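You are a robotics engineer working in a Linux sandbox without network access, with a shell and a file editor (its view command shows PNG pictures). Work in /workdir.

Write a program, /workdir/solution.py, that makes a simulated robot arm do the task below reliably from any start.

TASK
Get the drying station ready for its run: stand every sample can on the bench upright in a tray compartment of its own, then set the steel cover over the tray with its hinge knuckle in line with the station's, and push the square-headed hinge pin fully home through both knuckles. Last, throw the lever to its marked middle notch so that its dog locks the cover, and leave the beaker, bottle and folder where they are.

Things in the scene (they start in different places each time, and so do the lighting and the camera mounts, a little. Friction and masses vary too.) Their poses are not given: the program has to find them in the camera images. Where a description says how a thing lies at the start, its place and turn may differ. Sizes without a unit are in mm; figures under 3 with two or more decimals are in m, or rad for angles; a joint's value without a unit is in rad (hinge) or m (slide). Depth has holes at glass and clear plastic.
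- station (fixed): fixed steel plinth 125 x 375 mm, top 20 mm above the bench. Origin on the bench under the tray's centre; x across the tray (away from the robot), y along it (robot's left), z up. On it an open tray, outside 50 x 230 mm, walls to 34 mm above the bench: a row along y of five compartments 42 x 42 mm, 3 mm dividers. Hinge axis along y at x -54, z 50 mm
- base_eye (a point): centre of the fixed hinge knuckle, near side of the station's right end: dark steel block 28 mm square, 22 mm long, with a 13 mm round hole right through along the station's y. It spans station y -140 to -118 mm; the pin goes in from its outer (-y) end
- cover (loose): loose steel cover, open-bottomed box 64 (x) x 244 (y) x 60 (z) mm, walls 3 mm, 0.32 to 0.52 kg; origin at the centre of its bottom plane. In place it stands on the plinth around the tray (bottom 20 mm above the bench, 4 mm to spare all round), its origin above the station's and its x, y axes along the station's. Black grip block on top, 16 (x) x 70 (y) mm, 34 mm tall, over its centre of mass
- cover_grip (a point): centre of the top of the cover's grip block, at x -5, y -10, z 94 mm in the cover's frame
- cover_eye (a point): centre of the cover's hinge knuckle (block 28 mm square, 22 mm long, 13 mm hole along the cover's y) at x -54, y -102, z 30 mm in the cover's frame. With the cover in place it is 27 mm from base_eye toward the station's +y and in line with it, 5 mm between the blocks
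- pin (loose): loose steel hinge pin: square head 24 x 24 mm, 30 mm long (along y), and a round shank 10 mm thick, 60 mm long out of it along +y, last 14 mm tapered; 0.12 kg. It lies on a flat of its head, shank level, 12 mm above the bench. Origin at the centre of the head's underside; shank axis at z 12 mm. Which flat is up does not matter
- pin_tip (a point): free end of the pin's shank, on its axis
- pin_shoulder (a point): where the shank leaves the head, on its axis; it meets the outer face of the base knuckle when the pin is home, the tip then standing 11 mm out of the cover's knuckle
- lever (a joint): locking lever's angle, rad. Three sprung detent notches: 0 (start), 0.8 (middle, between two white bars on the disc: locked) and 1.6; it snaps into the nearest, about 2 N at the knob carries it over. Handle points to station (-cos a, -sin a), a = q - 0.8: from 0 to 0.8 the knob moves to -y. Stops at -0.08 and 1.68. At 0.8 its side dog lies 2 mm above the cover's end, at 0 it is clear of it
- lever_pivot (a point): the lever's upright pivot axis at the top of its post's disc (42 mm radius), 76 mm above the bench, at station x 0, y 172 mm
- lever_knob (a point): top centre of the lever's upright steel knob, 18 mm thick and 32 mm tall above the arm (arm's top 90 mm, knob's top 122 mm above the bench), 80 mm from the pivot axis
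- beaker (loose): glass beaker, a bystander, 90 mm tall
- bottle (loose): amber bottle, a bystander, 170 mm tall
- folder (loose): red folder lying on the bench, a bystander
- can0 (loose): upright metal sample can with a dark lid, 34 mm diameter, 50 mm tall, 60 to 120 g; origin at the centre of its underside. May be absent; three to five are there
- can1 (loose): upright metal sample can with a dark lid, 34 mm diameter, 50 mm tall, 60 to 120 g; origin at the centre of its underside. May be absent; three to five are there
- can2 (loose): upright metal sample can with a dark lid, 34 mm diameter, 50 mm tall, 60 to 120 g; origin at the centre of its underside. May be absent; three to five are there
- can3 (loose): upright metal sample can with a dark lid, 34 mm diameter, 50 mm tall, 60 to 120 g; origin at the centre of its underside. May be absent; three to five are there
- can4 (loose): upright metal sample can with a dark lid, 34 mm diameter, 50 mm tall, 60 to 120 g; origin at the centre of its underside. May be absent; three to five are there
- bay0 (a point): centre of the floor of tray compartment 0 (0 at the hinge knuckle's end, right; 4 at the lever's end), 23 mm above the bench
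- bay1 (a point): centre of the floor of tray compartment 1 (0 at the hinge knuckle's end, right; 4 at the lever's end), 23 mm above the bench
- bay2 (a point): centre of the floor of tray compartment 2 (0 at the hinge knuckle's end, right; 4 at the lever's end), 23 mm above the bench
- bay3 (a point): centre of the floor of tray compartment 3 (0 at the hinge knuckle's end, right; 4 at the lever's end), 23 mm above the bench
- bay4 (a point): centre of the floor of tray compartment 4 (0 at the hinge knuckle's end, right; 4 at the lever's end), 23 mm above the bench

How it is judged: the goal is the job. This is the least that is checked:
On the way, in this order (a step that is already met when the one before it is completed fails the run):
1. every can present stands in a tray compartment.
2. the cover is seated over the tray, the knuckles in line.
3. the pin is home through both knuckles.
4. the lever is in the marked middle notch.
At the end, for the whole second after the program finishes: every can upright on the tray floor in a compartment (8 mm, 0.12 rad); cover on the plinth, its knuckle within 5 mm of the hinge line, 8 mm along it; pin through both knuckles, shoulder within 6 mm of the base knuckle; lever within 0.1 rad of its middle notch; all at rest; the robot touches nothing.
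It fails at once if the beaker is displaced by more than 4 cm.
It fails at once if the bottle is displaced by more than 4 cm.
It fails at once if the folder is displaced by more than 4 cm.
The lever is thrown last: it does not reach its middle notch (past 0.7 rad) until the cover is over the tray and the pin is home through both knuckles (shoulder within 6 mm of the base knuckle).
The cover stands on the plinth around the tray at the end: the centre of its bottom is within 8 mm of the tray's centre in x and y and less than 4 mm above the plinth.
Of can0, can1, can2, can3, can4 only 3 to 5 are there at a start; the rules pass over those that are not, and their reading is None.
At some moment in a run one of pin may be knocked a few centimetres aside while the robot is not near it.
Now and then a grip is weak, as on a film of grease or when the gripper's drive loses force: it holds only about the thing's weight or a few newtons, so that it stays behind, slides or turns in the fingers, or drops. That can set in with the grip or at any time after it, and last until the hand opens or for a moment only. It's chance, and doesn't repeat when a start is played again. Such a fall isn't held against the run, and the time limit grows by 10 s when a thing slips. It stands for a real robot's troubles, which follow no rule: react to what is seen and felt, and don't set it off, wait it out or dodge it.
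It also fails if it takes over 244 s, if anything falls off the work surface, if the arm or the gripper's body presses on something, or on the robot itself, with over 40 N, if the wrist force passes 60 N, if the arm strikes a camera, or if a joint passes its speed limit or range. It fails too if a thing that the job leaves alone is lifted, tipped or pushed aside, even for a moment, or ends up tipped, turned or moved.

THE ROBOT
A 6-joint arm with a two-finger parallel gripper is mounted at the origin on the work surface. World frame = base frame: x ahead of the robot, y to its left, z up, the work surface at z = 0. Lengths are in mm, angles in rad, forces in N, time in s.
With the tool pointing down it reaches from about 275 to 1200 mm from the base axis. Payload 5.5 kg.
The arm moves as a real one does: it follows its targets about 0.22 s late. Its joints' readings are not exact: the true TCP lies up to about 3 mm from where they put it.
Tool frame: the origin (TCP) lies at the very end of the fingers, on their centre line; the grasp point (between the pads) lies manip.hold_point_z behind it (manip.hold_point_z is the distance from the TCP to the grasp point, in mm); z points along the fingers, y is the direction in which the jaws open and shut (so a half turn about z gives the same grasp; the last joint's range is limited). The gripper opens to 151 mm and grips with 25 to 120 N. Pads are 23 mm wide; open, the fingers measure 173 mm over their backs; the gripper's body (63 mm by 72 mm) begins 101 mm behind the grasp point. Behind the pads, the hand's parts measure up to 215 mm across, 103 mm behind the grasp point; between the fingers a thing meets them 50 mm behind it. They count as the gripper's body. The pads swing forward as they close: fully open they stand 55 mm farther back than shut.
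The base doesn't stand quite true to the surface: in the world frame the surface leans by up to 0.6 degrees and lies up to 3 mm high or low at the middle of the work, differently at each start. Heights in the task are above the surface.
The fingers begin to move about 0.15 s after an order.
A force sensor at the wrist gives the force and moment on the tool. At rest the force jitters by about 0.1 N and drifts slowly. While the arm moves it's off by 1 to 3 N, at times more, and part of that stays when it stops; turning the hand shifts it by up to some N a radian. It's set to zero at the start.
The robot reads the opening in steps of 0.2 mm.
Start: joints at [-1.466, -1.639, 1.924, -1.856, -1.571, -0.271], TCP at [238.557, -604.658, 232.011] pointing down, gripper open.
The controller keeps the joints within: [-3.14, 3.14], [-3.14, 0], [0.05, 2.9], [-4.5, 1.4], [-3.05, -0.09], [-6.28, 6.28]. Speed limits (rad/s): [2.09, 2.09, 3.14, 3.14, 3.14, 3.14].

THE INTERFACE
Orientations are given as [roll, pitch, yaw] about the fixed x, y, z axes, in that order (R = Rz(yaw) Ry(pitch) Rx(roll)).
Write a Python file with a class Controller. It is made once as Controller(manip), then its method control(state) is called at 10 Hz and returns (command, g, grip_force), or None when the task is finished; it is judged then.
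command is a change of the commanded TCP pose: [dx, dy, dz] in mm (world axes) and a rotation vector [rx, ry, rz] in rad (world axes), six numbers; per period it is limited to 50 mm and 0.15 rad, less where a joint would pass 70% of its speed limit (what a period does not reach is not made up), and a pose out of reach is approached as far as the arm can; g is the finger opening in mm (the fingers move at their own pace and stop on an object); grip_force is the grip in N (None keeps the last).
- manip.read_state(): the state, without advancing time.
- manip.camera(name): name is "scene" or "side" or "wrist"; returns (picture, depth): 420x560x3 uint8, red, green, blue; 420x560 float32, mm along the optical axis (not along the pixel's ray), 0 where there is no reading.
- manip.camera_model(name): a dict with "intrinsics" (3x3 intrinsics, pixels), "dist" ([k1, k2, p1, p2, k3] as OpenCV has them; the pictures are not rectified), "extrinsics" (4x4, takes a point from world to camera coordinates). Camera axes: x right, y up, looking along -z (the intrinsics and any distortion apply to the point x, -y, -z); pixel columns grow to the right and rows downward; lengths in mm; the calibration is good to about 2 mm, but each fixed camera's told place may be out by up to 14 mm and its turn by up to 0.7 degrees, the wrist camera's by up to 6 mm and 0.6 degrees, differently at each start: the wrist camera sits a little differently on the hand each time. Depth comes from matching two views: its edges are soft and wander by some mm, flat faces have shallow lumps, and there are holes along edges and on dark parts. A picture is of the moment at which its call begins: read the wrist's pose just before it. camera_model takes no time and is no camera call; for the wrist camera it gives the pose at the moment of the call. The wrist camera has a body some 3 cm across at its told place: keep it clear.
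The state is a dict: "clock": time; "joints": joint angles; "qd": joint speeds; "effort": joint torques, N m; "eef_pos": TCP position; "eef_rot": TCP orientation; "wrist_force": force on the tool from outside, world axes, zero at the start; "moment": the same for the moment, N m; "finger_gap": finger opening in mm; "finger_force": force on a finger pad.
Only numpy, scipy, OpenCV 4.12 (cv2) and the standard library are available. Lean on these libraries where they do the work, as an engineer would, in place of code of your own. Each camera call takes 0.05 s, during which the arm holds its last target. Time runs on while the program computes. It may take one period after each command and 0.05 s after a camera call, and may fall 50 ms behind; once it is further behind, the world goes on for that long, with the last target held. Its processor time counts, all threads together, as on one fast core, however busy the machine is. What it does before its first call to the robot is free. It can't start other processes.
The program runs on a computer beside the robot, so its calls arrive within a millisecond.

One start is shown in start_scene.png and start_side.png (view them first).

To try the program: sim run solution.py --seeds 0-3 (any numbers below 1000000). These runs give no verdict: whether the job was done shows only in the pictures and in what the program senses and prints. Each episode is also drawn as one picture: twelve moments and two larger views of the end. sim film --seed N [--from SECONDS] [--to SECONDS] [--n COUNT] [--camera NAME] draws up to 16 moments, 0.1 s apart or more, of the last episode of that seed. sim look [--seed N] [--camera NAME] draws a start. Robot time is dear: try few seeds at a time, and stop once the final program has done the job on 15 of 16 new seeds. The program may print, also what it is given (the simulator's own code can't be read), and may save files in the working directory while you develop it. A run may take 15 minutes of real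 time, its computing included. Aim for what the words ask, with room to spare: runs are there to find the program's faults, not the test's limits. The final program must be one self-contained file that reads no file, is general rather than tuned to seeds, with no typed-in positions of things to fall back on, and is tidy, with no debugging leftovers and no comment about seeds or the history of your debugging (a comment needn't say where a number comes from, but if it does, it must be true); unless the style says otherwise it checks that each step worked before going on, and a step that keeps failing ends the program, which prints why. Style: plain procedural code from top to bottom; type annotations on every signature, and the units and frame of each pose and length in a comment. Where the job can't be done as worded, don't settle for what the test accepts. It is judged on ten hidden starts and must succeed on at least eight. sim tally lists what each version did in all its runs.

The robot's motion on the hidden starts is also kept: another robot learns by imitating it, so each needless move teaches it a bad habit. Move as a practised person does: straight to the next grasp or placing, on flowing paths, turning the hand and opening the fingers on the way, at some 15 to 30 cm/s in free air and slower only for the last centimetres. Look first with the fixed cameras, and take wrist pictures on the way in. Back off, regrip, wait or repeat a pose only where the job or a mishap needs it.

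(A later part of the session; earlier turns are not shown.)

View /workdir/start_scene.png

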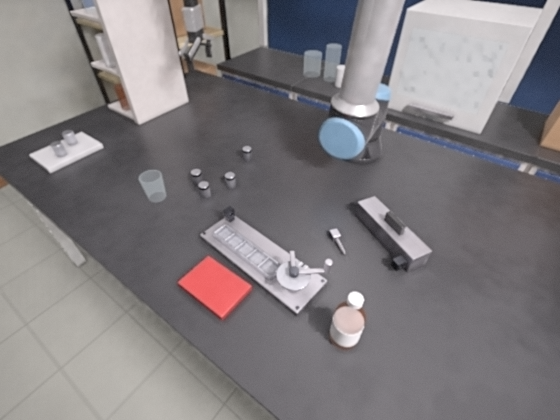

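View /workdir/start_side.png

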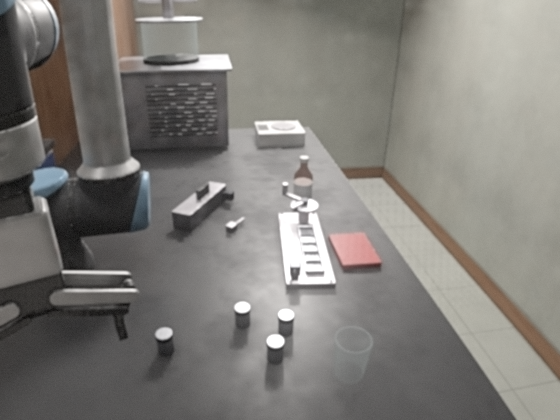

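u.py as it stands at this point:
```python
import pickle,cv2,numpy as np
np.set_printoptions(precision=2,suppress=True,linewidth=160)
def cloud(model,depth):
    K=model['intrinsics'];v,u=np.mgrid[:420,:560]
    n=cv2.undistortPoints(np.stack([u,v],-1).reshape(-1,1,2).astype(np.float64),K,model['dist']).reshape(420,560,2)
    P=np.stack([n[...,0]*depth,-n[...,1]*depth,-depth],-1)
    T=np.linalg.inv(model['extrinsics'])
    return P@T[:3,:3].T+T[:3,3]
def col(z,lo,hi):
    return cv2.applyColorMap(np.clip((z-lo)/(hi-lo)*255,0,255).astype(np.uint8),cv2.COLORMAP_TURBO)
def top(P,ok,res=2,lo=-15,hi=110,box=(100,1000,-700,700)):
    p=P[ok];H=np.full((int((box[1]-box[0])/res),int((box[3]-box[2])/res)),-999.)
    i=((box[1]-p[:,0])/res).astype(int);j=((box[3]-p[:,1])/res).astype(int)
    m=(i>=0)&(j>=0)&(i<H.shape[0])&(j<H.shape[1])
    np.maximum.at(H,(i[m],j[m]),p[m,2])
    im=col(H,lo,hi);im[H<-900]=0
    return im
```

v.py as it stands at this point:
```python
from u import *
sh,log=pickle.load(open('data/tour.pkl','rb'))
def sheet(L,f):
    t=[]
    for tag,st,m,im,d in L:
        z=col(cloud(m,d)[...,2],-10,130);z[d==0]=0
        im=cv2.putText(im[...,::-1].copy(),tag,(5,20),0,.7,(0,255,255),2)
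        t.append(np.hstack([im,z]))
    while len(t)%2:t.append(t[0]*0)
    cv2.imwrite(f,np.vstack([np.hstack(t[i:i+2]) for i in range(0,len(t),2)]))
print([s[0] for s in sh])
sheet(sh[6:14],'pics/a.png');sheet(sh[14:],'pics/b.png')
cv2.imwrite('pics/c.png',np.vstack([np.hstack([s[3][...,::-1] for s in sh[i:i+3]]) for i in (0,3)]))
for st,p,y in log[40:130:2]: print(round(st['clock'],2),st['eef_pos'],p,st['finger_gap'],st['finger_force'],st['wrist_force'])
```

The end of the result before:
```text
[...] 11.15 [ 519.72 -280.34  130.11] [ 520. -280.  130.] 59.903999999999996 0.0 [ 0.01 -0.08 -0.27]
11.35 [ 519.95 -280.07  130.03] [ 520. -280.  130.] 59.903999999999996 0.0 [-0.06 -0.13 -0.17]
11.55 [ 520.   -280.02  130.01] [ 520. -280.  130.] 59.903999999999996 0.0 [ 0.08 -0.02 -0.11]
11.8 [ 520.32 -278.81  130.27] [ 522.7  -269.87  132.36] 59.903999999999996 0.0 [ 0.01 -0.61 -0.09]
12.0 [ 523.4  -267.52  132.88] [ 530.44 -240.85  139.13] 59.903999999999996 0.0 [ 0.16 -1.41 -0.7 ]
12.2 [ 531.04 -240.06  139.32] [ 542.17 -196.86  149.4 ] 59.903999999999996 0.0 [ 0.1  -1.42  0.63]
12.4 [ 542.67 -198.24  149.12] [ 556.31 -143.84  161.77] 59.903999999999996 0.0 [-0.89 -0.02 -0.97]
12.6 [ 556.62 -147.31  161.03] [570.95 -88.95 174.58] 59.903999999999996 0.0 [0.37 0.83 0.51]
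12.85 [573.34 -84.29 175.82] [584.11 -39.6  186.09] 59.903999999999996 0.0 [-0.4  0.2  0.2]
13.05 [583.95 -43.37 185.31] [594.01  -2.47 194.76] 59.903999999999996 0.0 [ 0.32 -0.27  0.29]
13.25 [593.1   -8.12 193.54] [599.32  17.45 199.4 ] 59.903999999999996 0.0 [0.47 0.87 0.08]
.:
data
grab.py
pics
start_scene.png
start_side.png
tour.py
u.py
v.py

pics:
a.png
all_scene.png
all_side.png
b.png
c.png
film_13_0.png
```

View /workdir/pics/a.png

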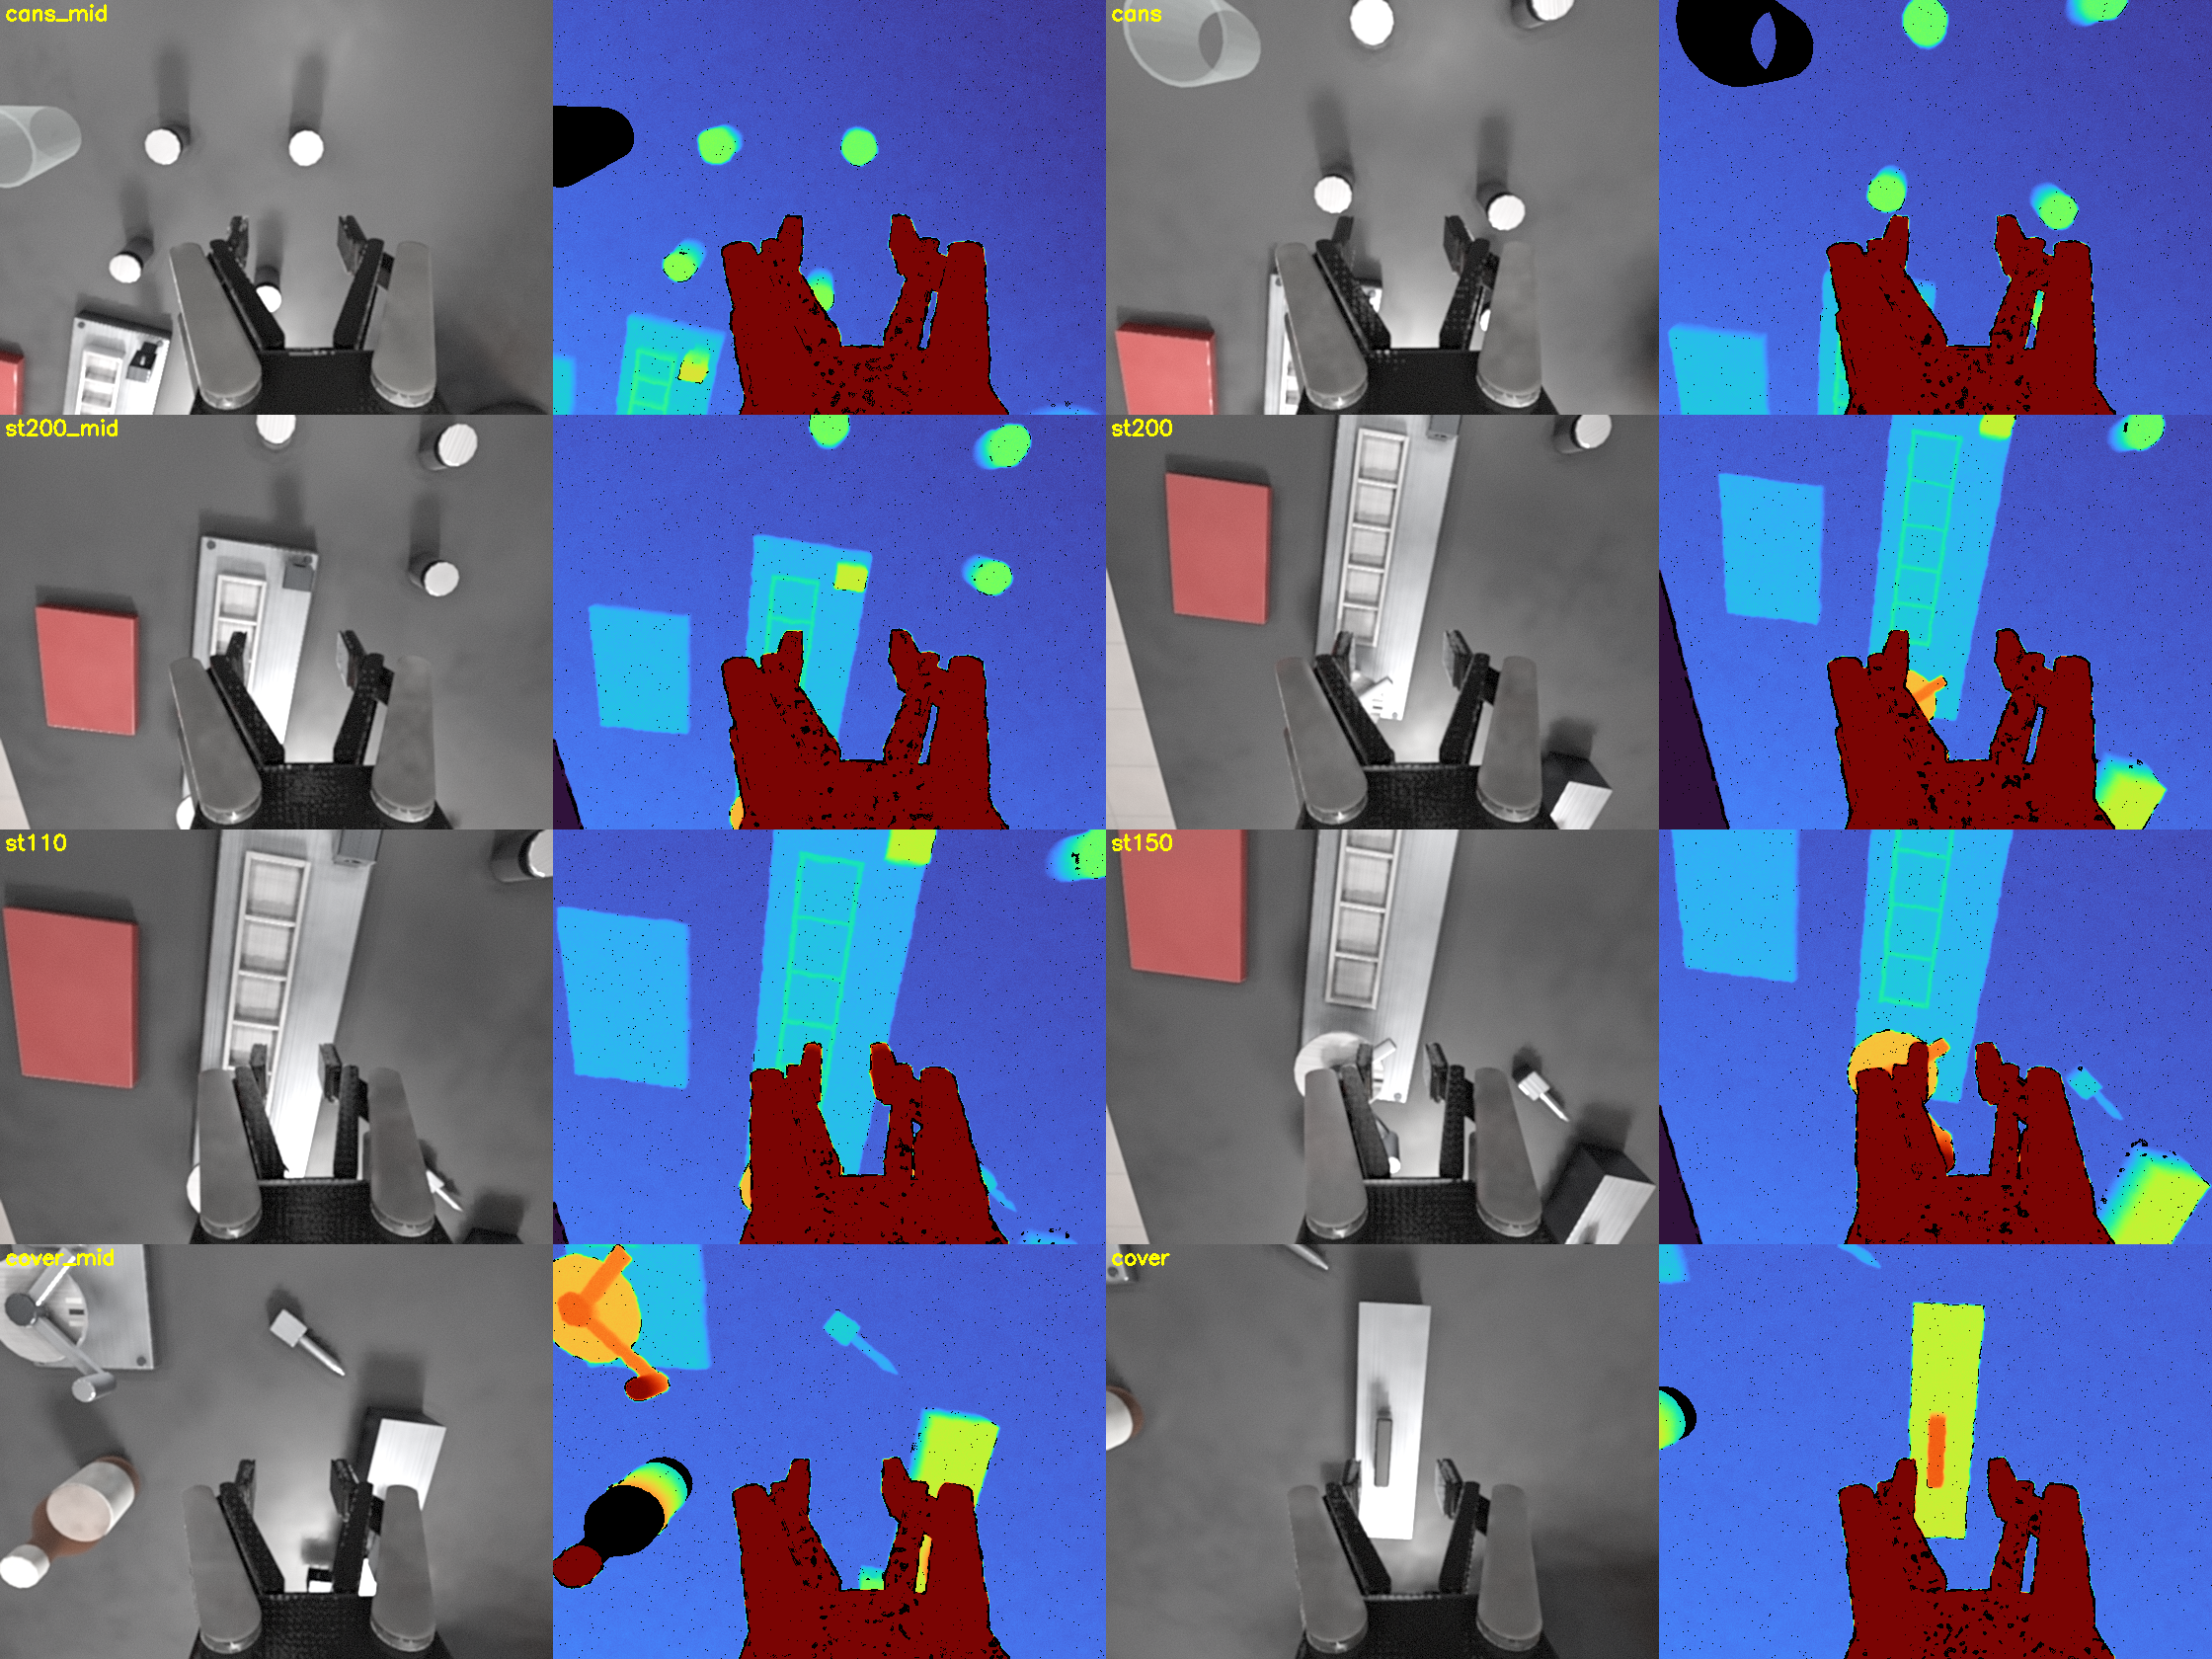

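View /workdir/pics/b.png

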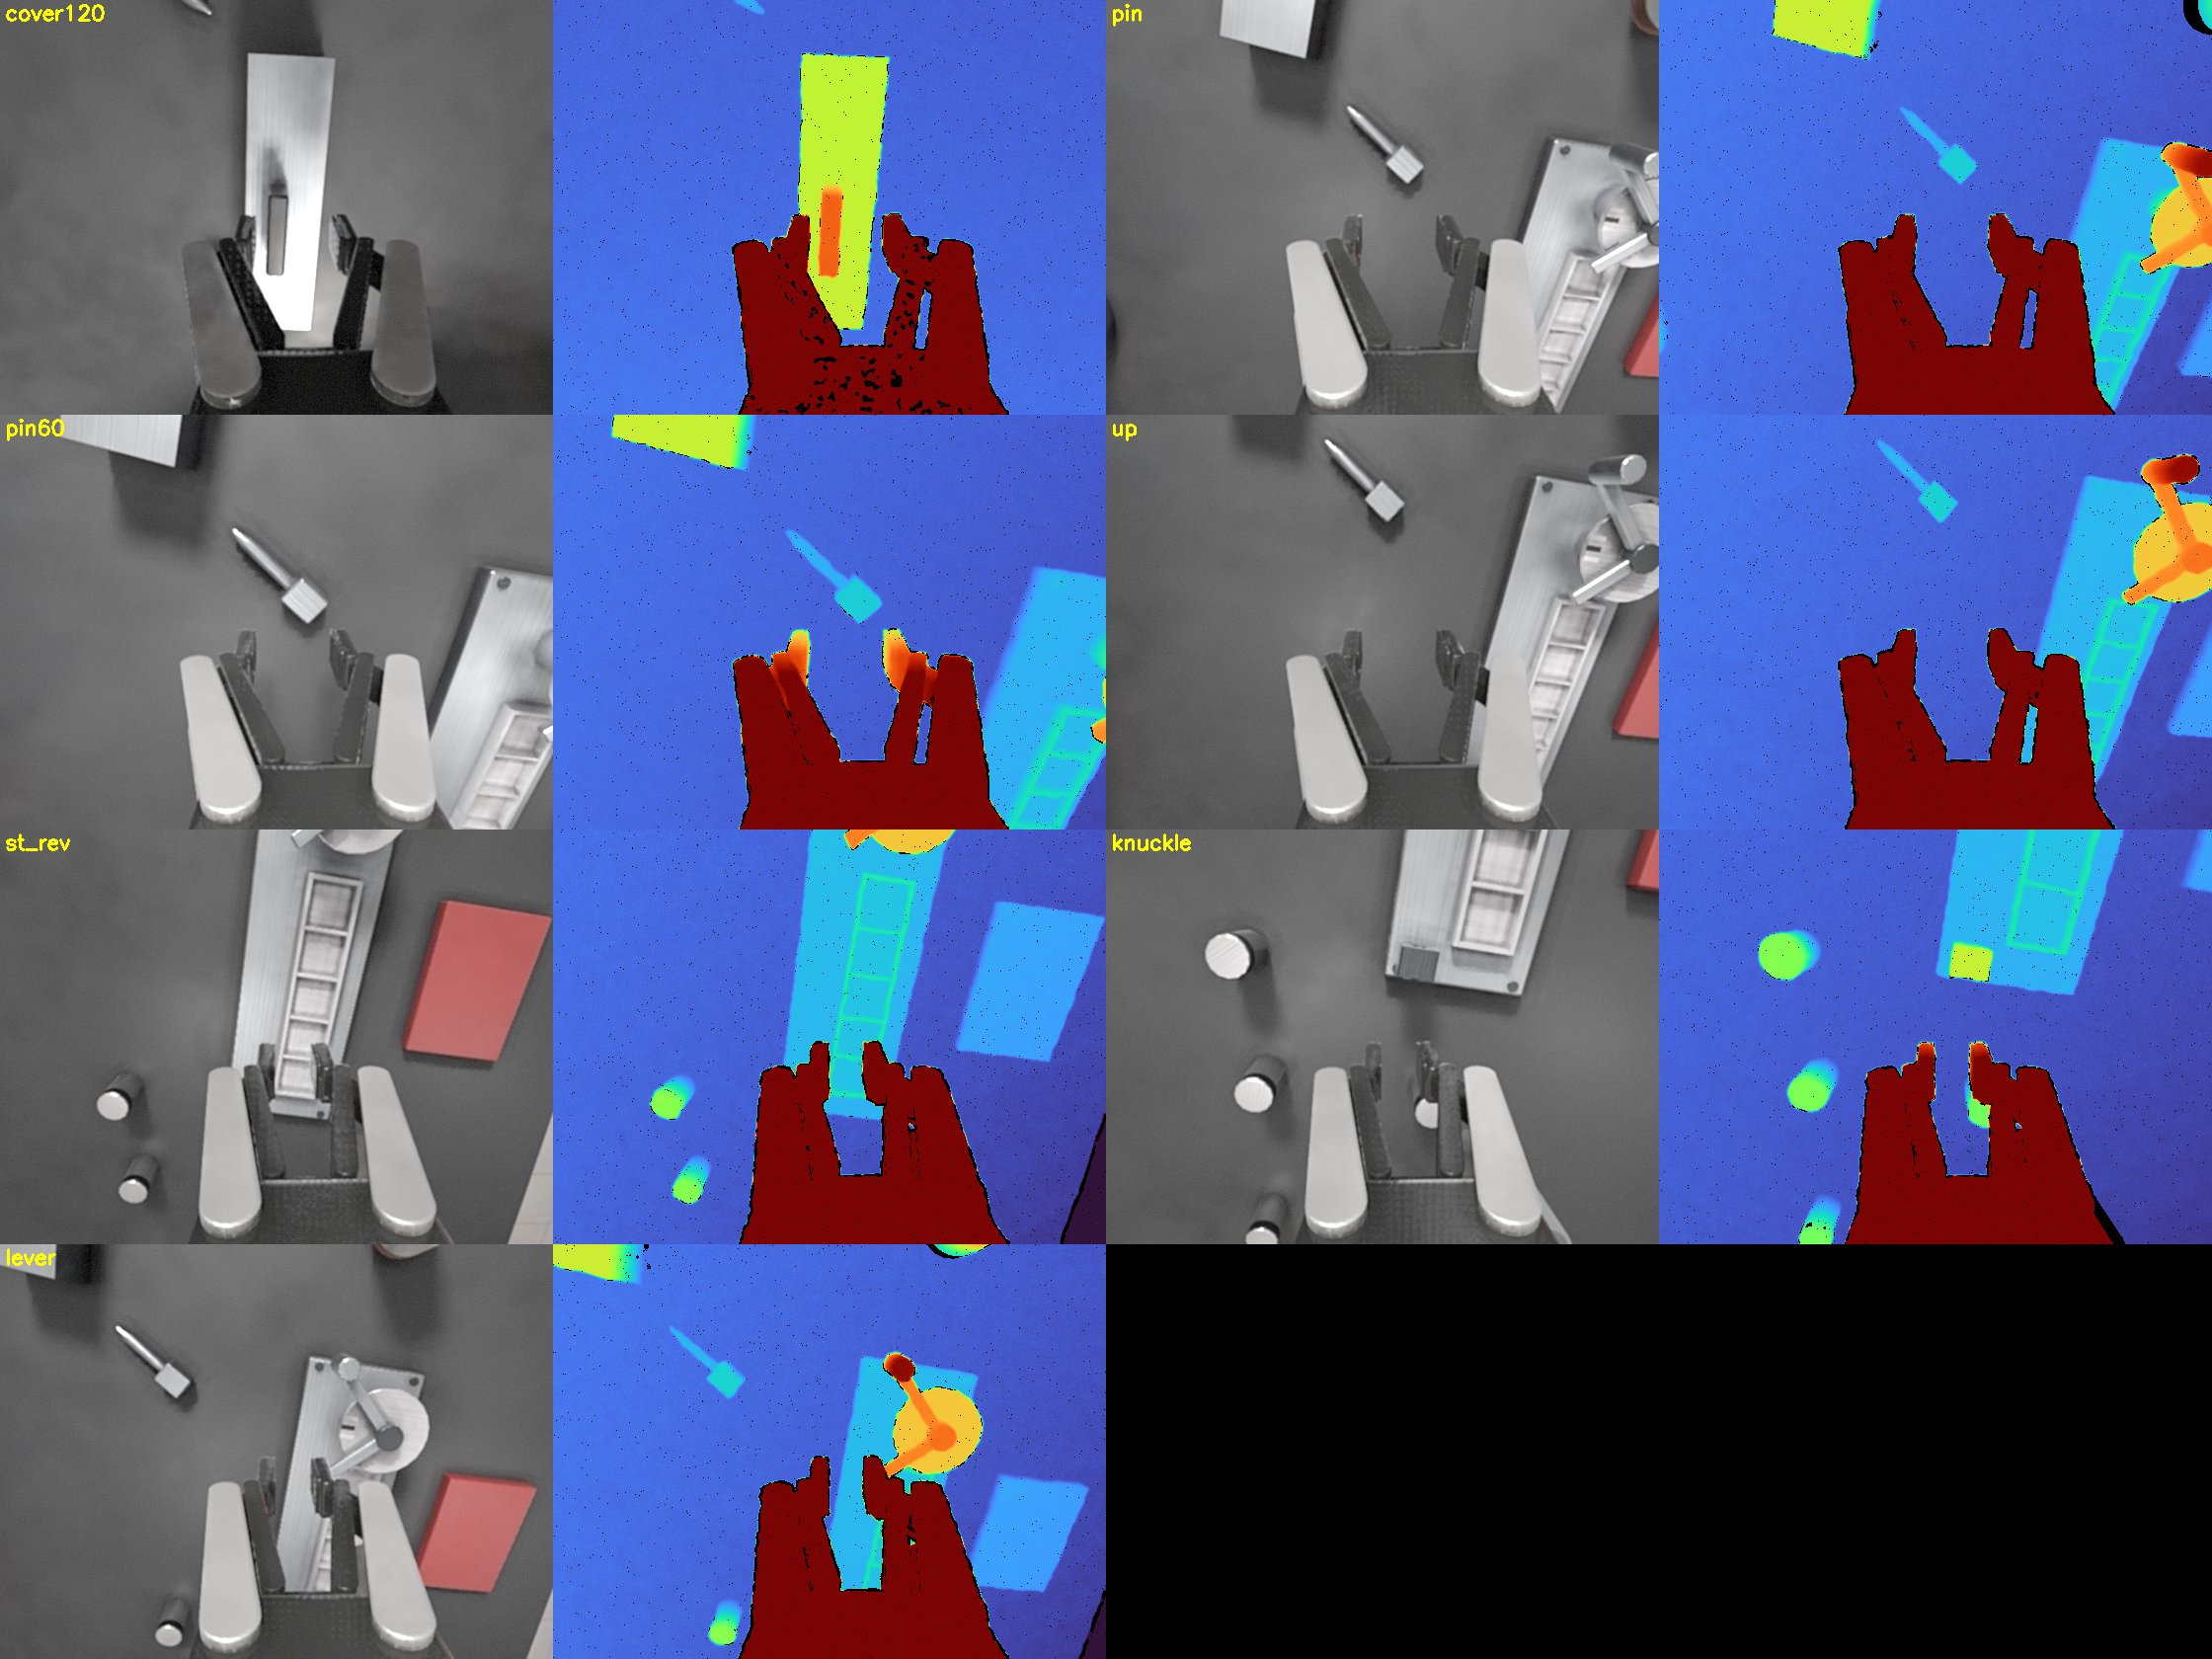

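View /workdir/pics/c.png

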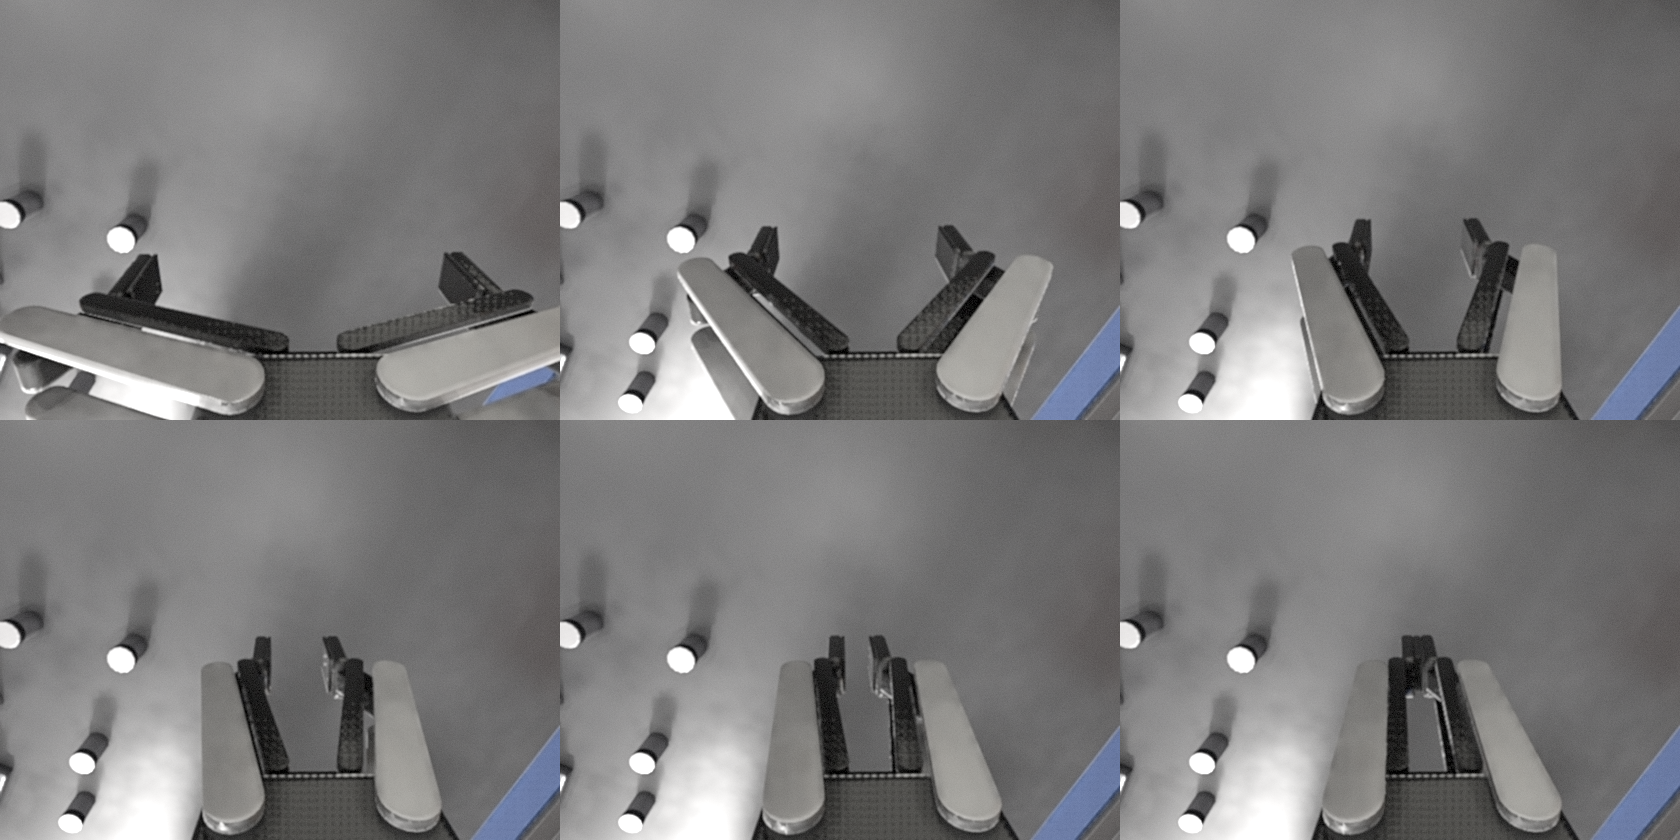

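```bash
cd /workdir; cat >> u.py <<'E'
from scipy.spatial.transform import Rotation as Ro
def tool(st):
    T=np.eye(4);T[:3,:3]=Ro.from_euler('xyz',st['eef_rot']).as_matrix();T[:3,3]=st['eef_pos'];return T
def scat(a,b,c,ra,rb,s,lo,hi,grid=10):
    im=np.zeros((int((rb[1]-rb[0])*s),int((ra[1]-ra[0])*s),3),np.uint8)
    for g in range(-2000,2000,grid):
        k=(90,90,90) if g%(5*grid)==0 else (35,35,35)
        if g==0:k=(200,200,200)
        x=int((g-ra[0])*s);y=int((g-rb[0])*s)
        if 0<=x<im.shape[1]:im[:,x]=k
        if 0<=y<im.shape[0]:im[y]=k
    i=((b-rb[0])*s).astype(int);j=((a-ra[0])*s).astype(int);m=(i>=0)&(j>=0)&(i<im.shape[0]-1)&(j<im.shape[1]-1)
    o=np.argsort(c[m]);cc=col(c[m][o][:,None],lo,hi)[:,0]
    for di in (0,1):
        for dj in (0,1): im[i[m][o]+di,j[m][o]+dj]=cc
    return im
E
cat > v.py <<'E'
from u import *
sh,log=pickle.load(open('data/tour.pkl','rb'))
rows=[]
for k in (0,2,3):
    tag,st,m,im,d=sh[k]
    T=tool(st);P=(cloud(m,d)[d>0]-T[:3,3])@T[:3,:3];P=P[P[:,2]<20]
    rows.append(np.hstack([scat(P[:,1],P[:,2],P[:,0],(-130,130),(-160,20),3.5,-15,45),scat(P[:,0],P[:,2],np.abs(P[:,1]),(-30,60),(-160,20),3.5,0,110),scat(P[:,1],P[:,0],P[:,2],(-130,130),(-90,90),3.5,-140,0)]))
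cv2.imwrite('pics/a.png',np.vstack(rows))
for tag,st,m,im,d in sh:
    T=tool(st);C=np.linalg.inv(T)@np.linalg.inv(m['extrinsics'])
    P=cloud(m,d)[d>0];P=P[abs(P[:,2])<14][::7]
    A=np.c_[P[:,:2]-P[:,:2].mean(0),np.ones(len(P))];w=np.ones(len(P),bool)
    for _ in range(5):
        c=np.linalg.lstsq(A[w],P[w,2])[0];r=P[:,2]-A@c;w=abs(r)<2.5*r[w].std()
    print(tag,C[:3,3],Ro.from_matrix(C[:3,:3]).as_euler('xyz',degrees=True),'plane',P[:,:2].mean(0),c*[1000,1000,1],round(r[w].std(),2),st['eef_pos'][2].round())
E
python3 v.py
```

View /workdir/pics/a.png

```text
start [  94.58   -7.45 -222.64] [159.66  -0.04  89.96] plane [ 244.1  -589.57] [10.76 15.11  2.05] 0.84 232.0
gap100 [  94.57   -7.46 -222.63] [159.66  -0.04  89.96] plane [ 248.25 -565.87] [10.75 14.96  2.43] 0.83 232.0
gap60 [  94.58   -7.45 -222.65] [159.66  -0.04  89.96] plane [ 243.72 -554.19] [10.76 14.9   2.55] 0.84 232.0
gap34 [  94.57   -7.44 -222.64] [159.66  -0.04  89.96] plane [ 243.02 -551.65] [10.73 14.92  2.59] 0.84 232.0
gap16 [  94.57   -7.45 -222.64] [159.66  -0.04  89.96] plane [ 242.51 -551.02] [10.77 14.88  2.59] 0.83 232.0
gap0 [  94.57   -7.45 -222.64] [159.66  -0.04  89.96] plane [ 242.48 -550.43] [10.73 14.9   2.59] 0.84 232.0
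cans_mid [  94.58   -7.44 -222.63] [159.66  -0.04  89.96] plane [ 404.73 -383.96] [10.17 14.06  2.95] 0.77 169.0
cans [  94.57   -7.45 -222.63] [159.66  -0.04  89.96] plane [ 515.58 -261.45] [ 9.23 12.99  3.31] 0.72 130.0
st200_mid [  94.58   -7.45 -222.63] [159.66  -0.04  89.96] plane [565.47 -90.77] [ 7.72 12.88  4.63] 0.77 167.0
st200 [  94.58   -7.45 -222.64] [159.66  -0.04  89.96] plane [589.83  69.53] [ 6.76 12.16  5.61] 0.8 200.0
st110 [  94.57   -7.45 -222.63] [159.66  -0.04  89.96] plane [596.67  39.03] [ 6.89 12.33  4.9 ] 0.7 110.0
st150 [  94.58   -7.44 -222.64] [159.66  -0.04  89.96] plane [605.3  146.03] [ 6.2  11.91  5.78] 0.74 150.0
cover_mid [  94.58   -7.45 -222.63] [159.66  -0.04  89.96] plane [444.49 329.19] [5.05 9.41 7.15] 0.75 168.0
cover [  94.57   -7.44 -222.63] [159.66  -0.04  89.96] plane [375.19 440.63] [4.59 7.37 7.94] 0.77 180.0
cover120 [  94.57   -7.44 -222.64] [159.66  -0.04  89.96] plane [374.17 417.92] [4.6  7.3  7.39] 0.71 120.0
pin [  94.57   -7.44 -222.65] [159.66  -0.04  89.96] plane [378.04 149.59] [-13.28   6.69   6.93] 0.72 130.0
pin60 [  94.57   -7.44 -222.64] [159.66  -0.04  89.96] plane [384.   179.54] [-13.41   6.74   6.58] 0.66 60.0
up [  94.58   -7.45 -222.64] [159.66  -0.04  89.96] plane [387.17  64.34] [-12.68   7.22   6.67] 0.74 150.0
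st_rev [  94.57   -7.44 -222.64] [159.66  -0.04  89.96] plane [543.71 -81.47] [-11.82   7.78   4.92] 0.76 160.0
knuckle [  94.57   -7.45 -222.64] [159.66  -0.04  89.96] plane [ 512.83 -230.73] [-10.37   8.16   3.53] 0.69 100.0
lever [  94.58   -7.45 -222.64] [159.66  -0.04  89.96] plane [518.96 117.93] [-13.09   6.88   6.13] 0.77 170.0
```

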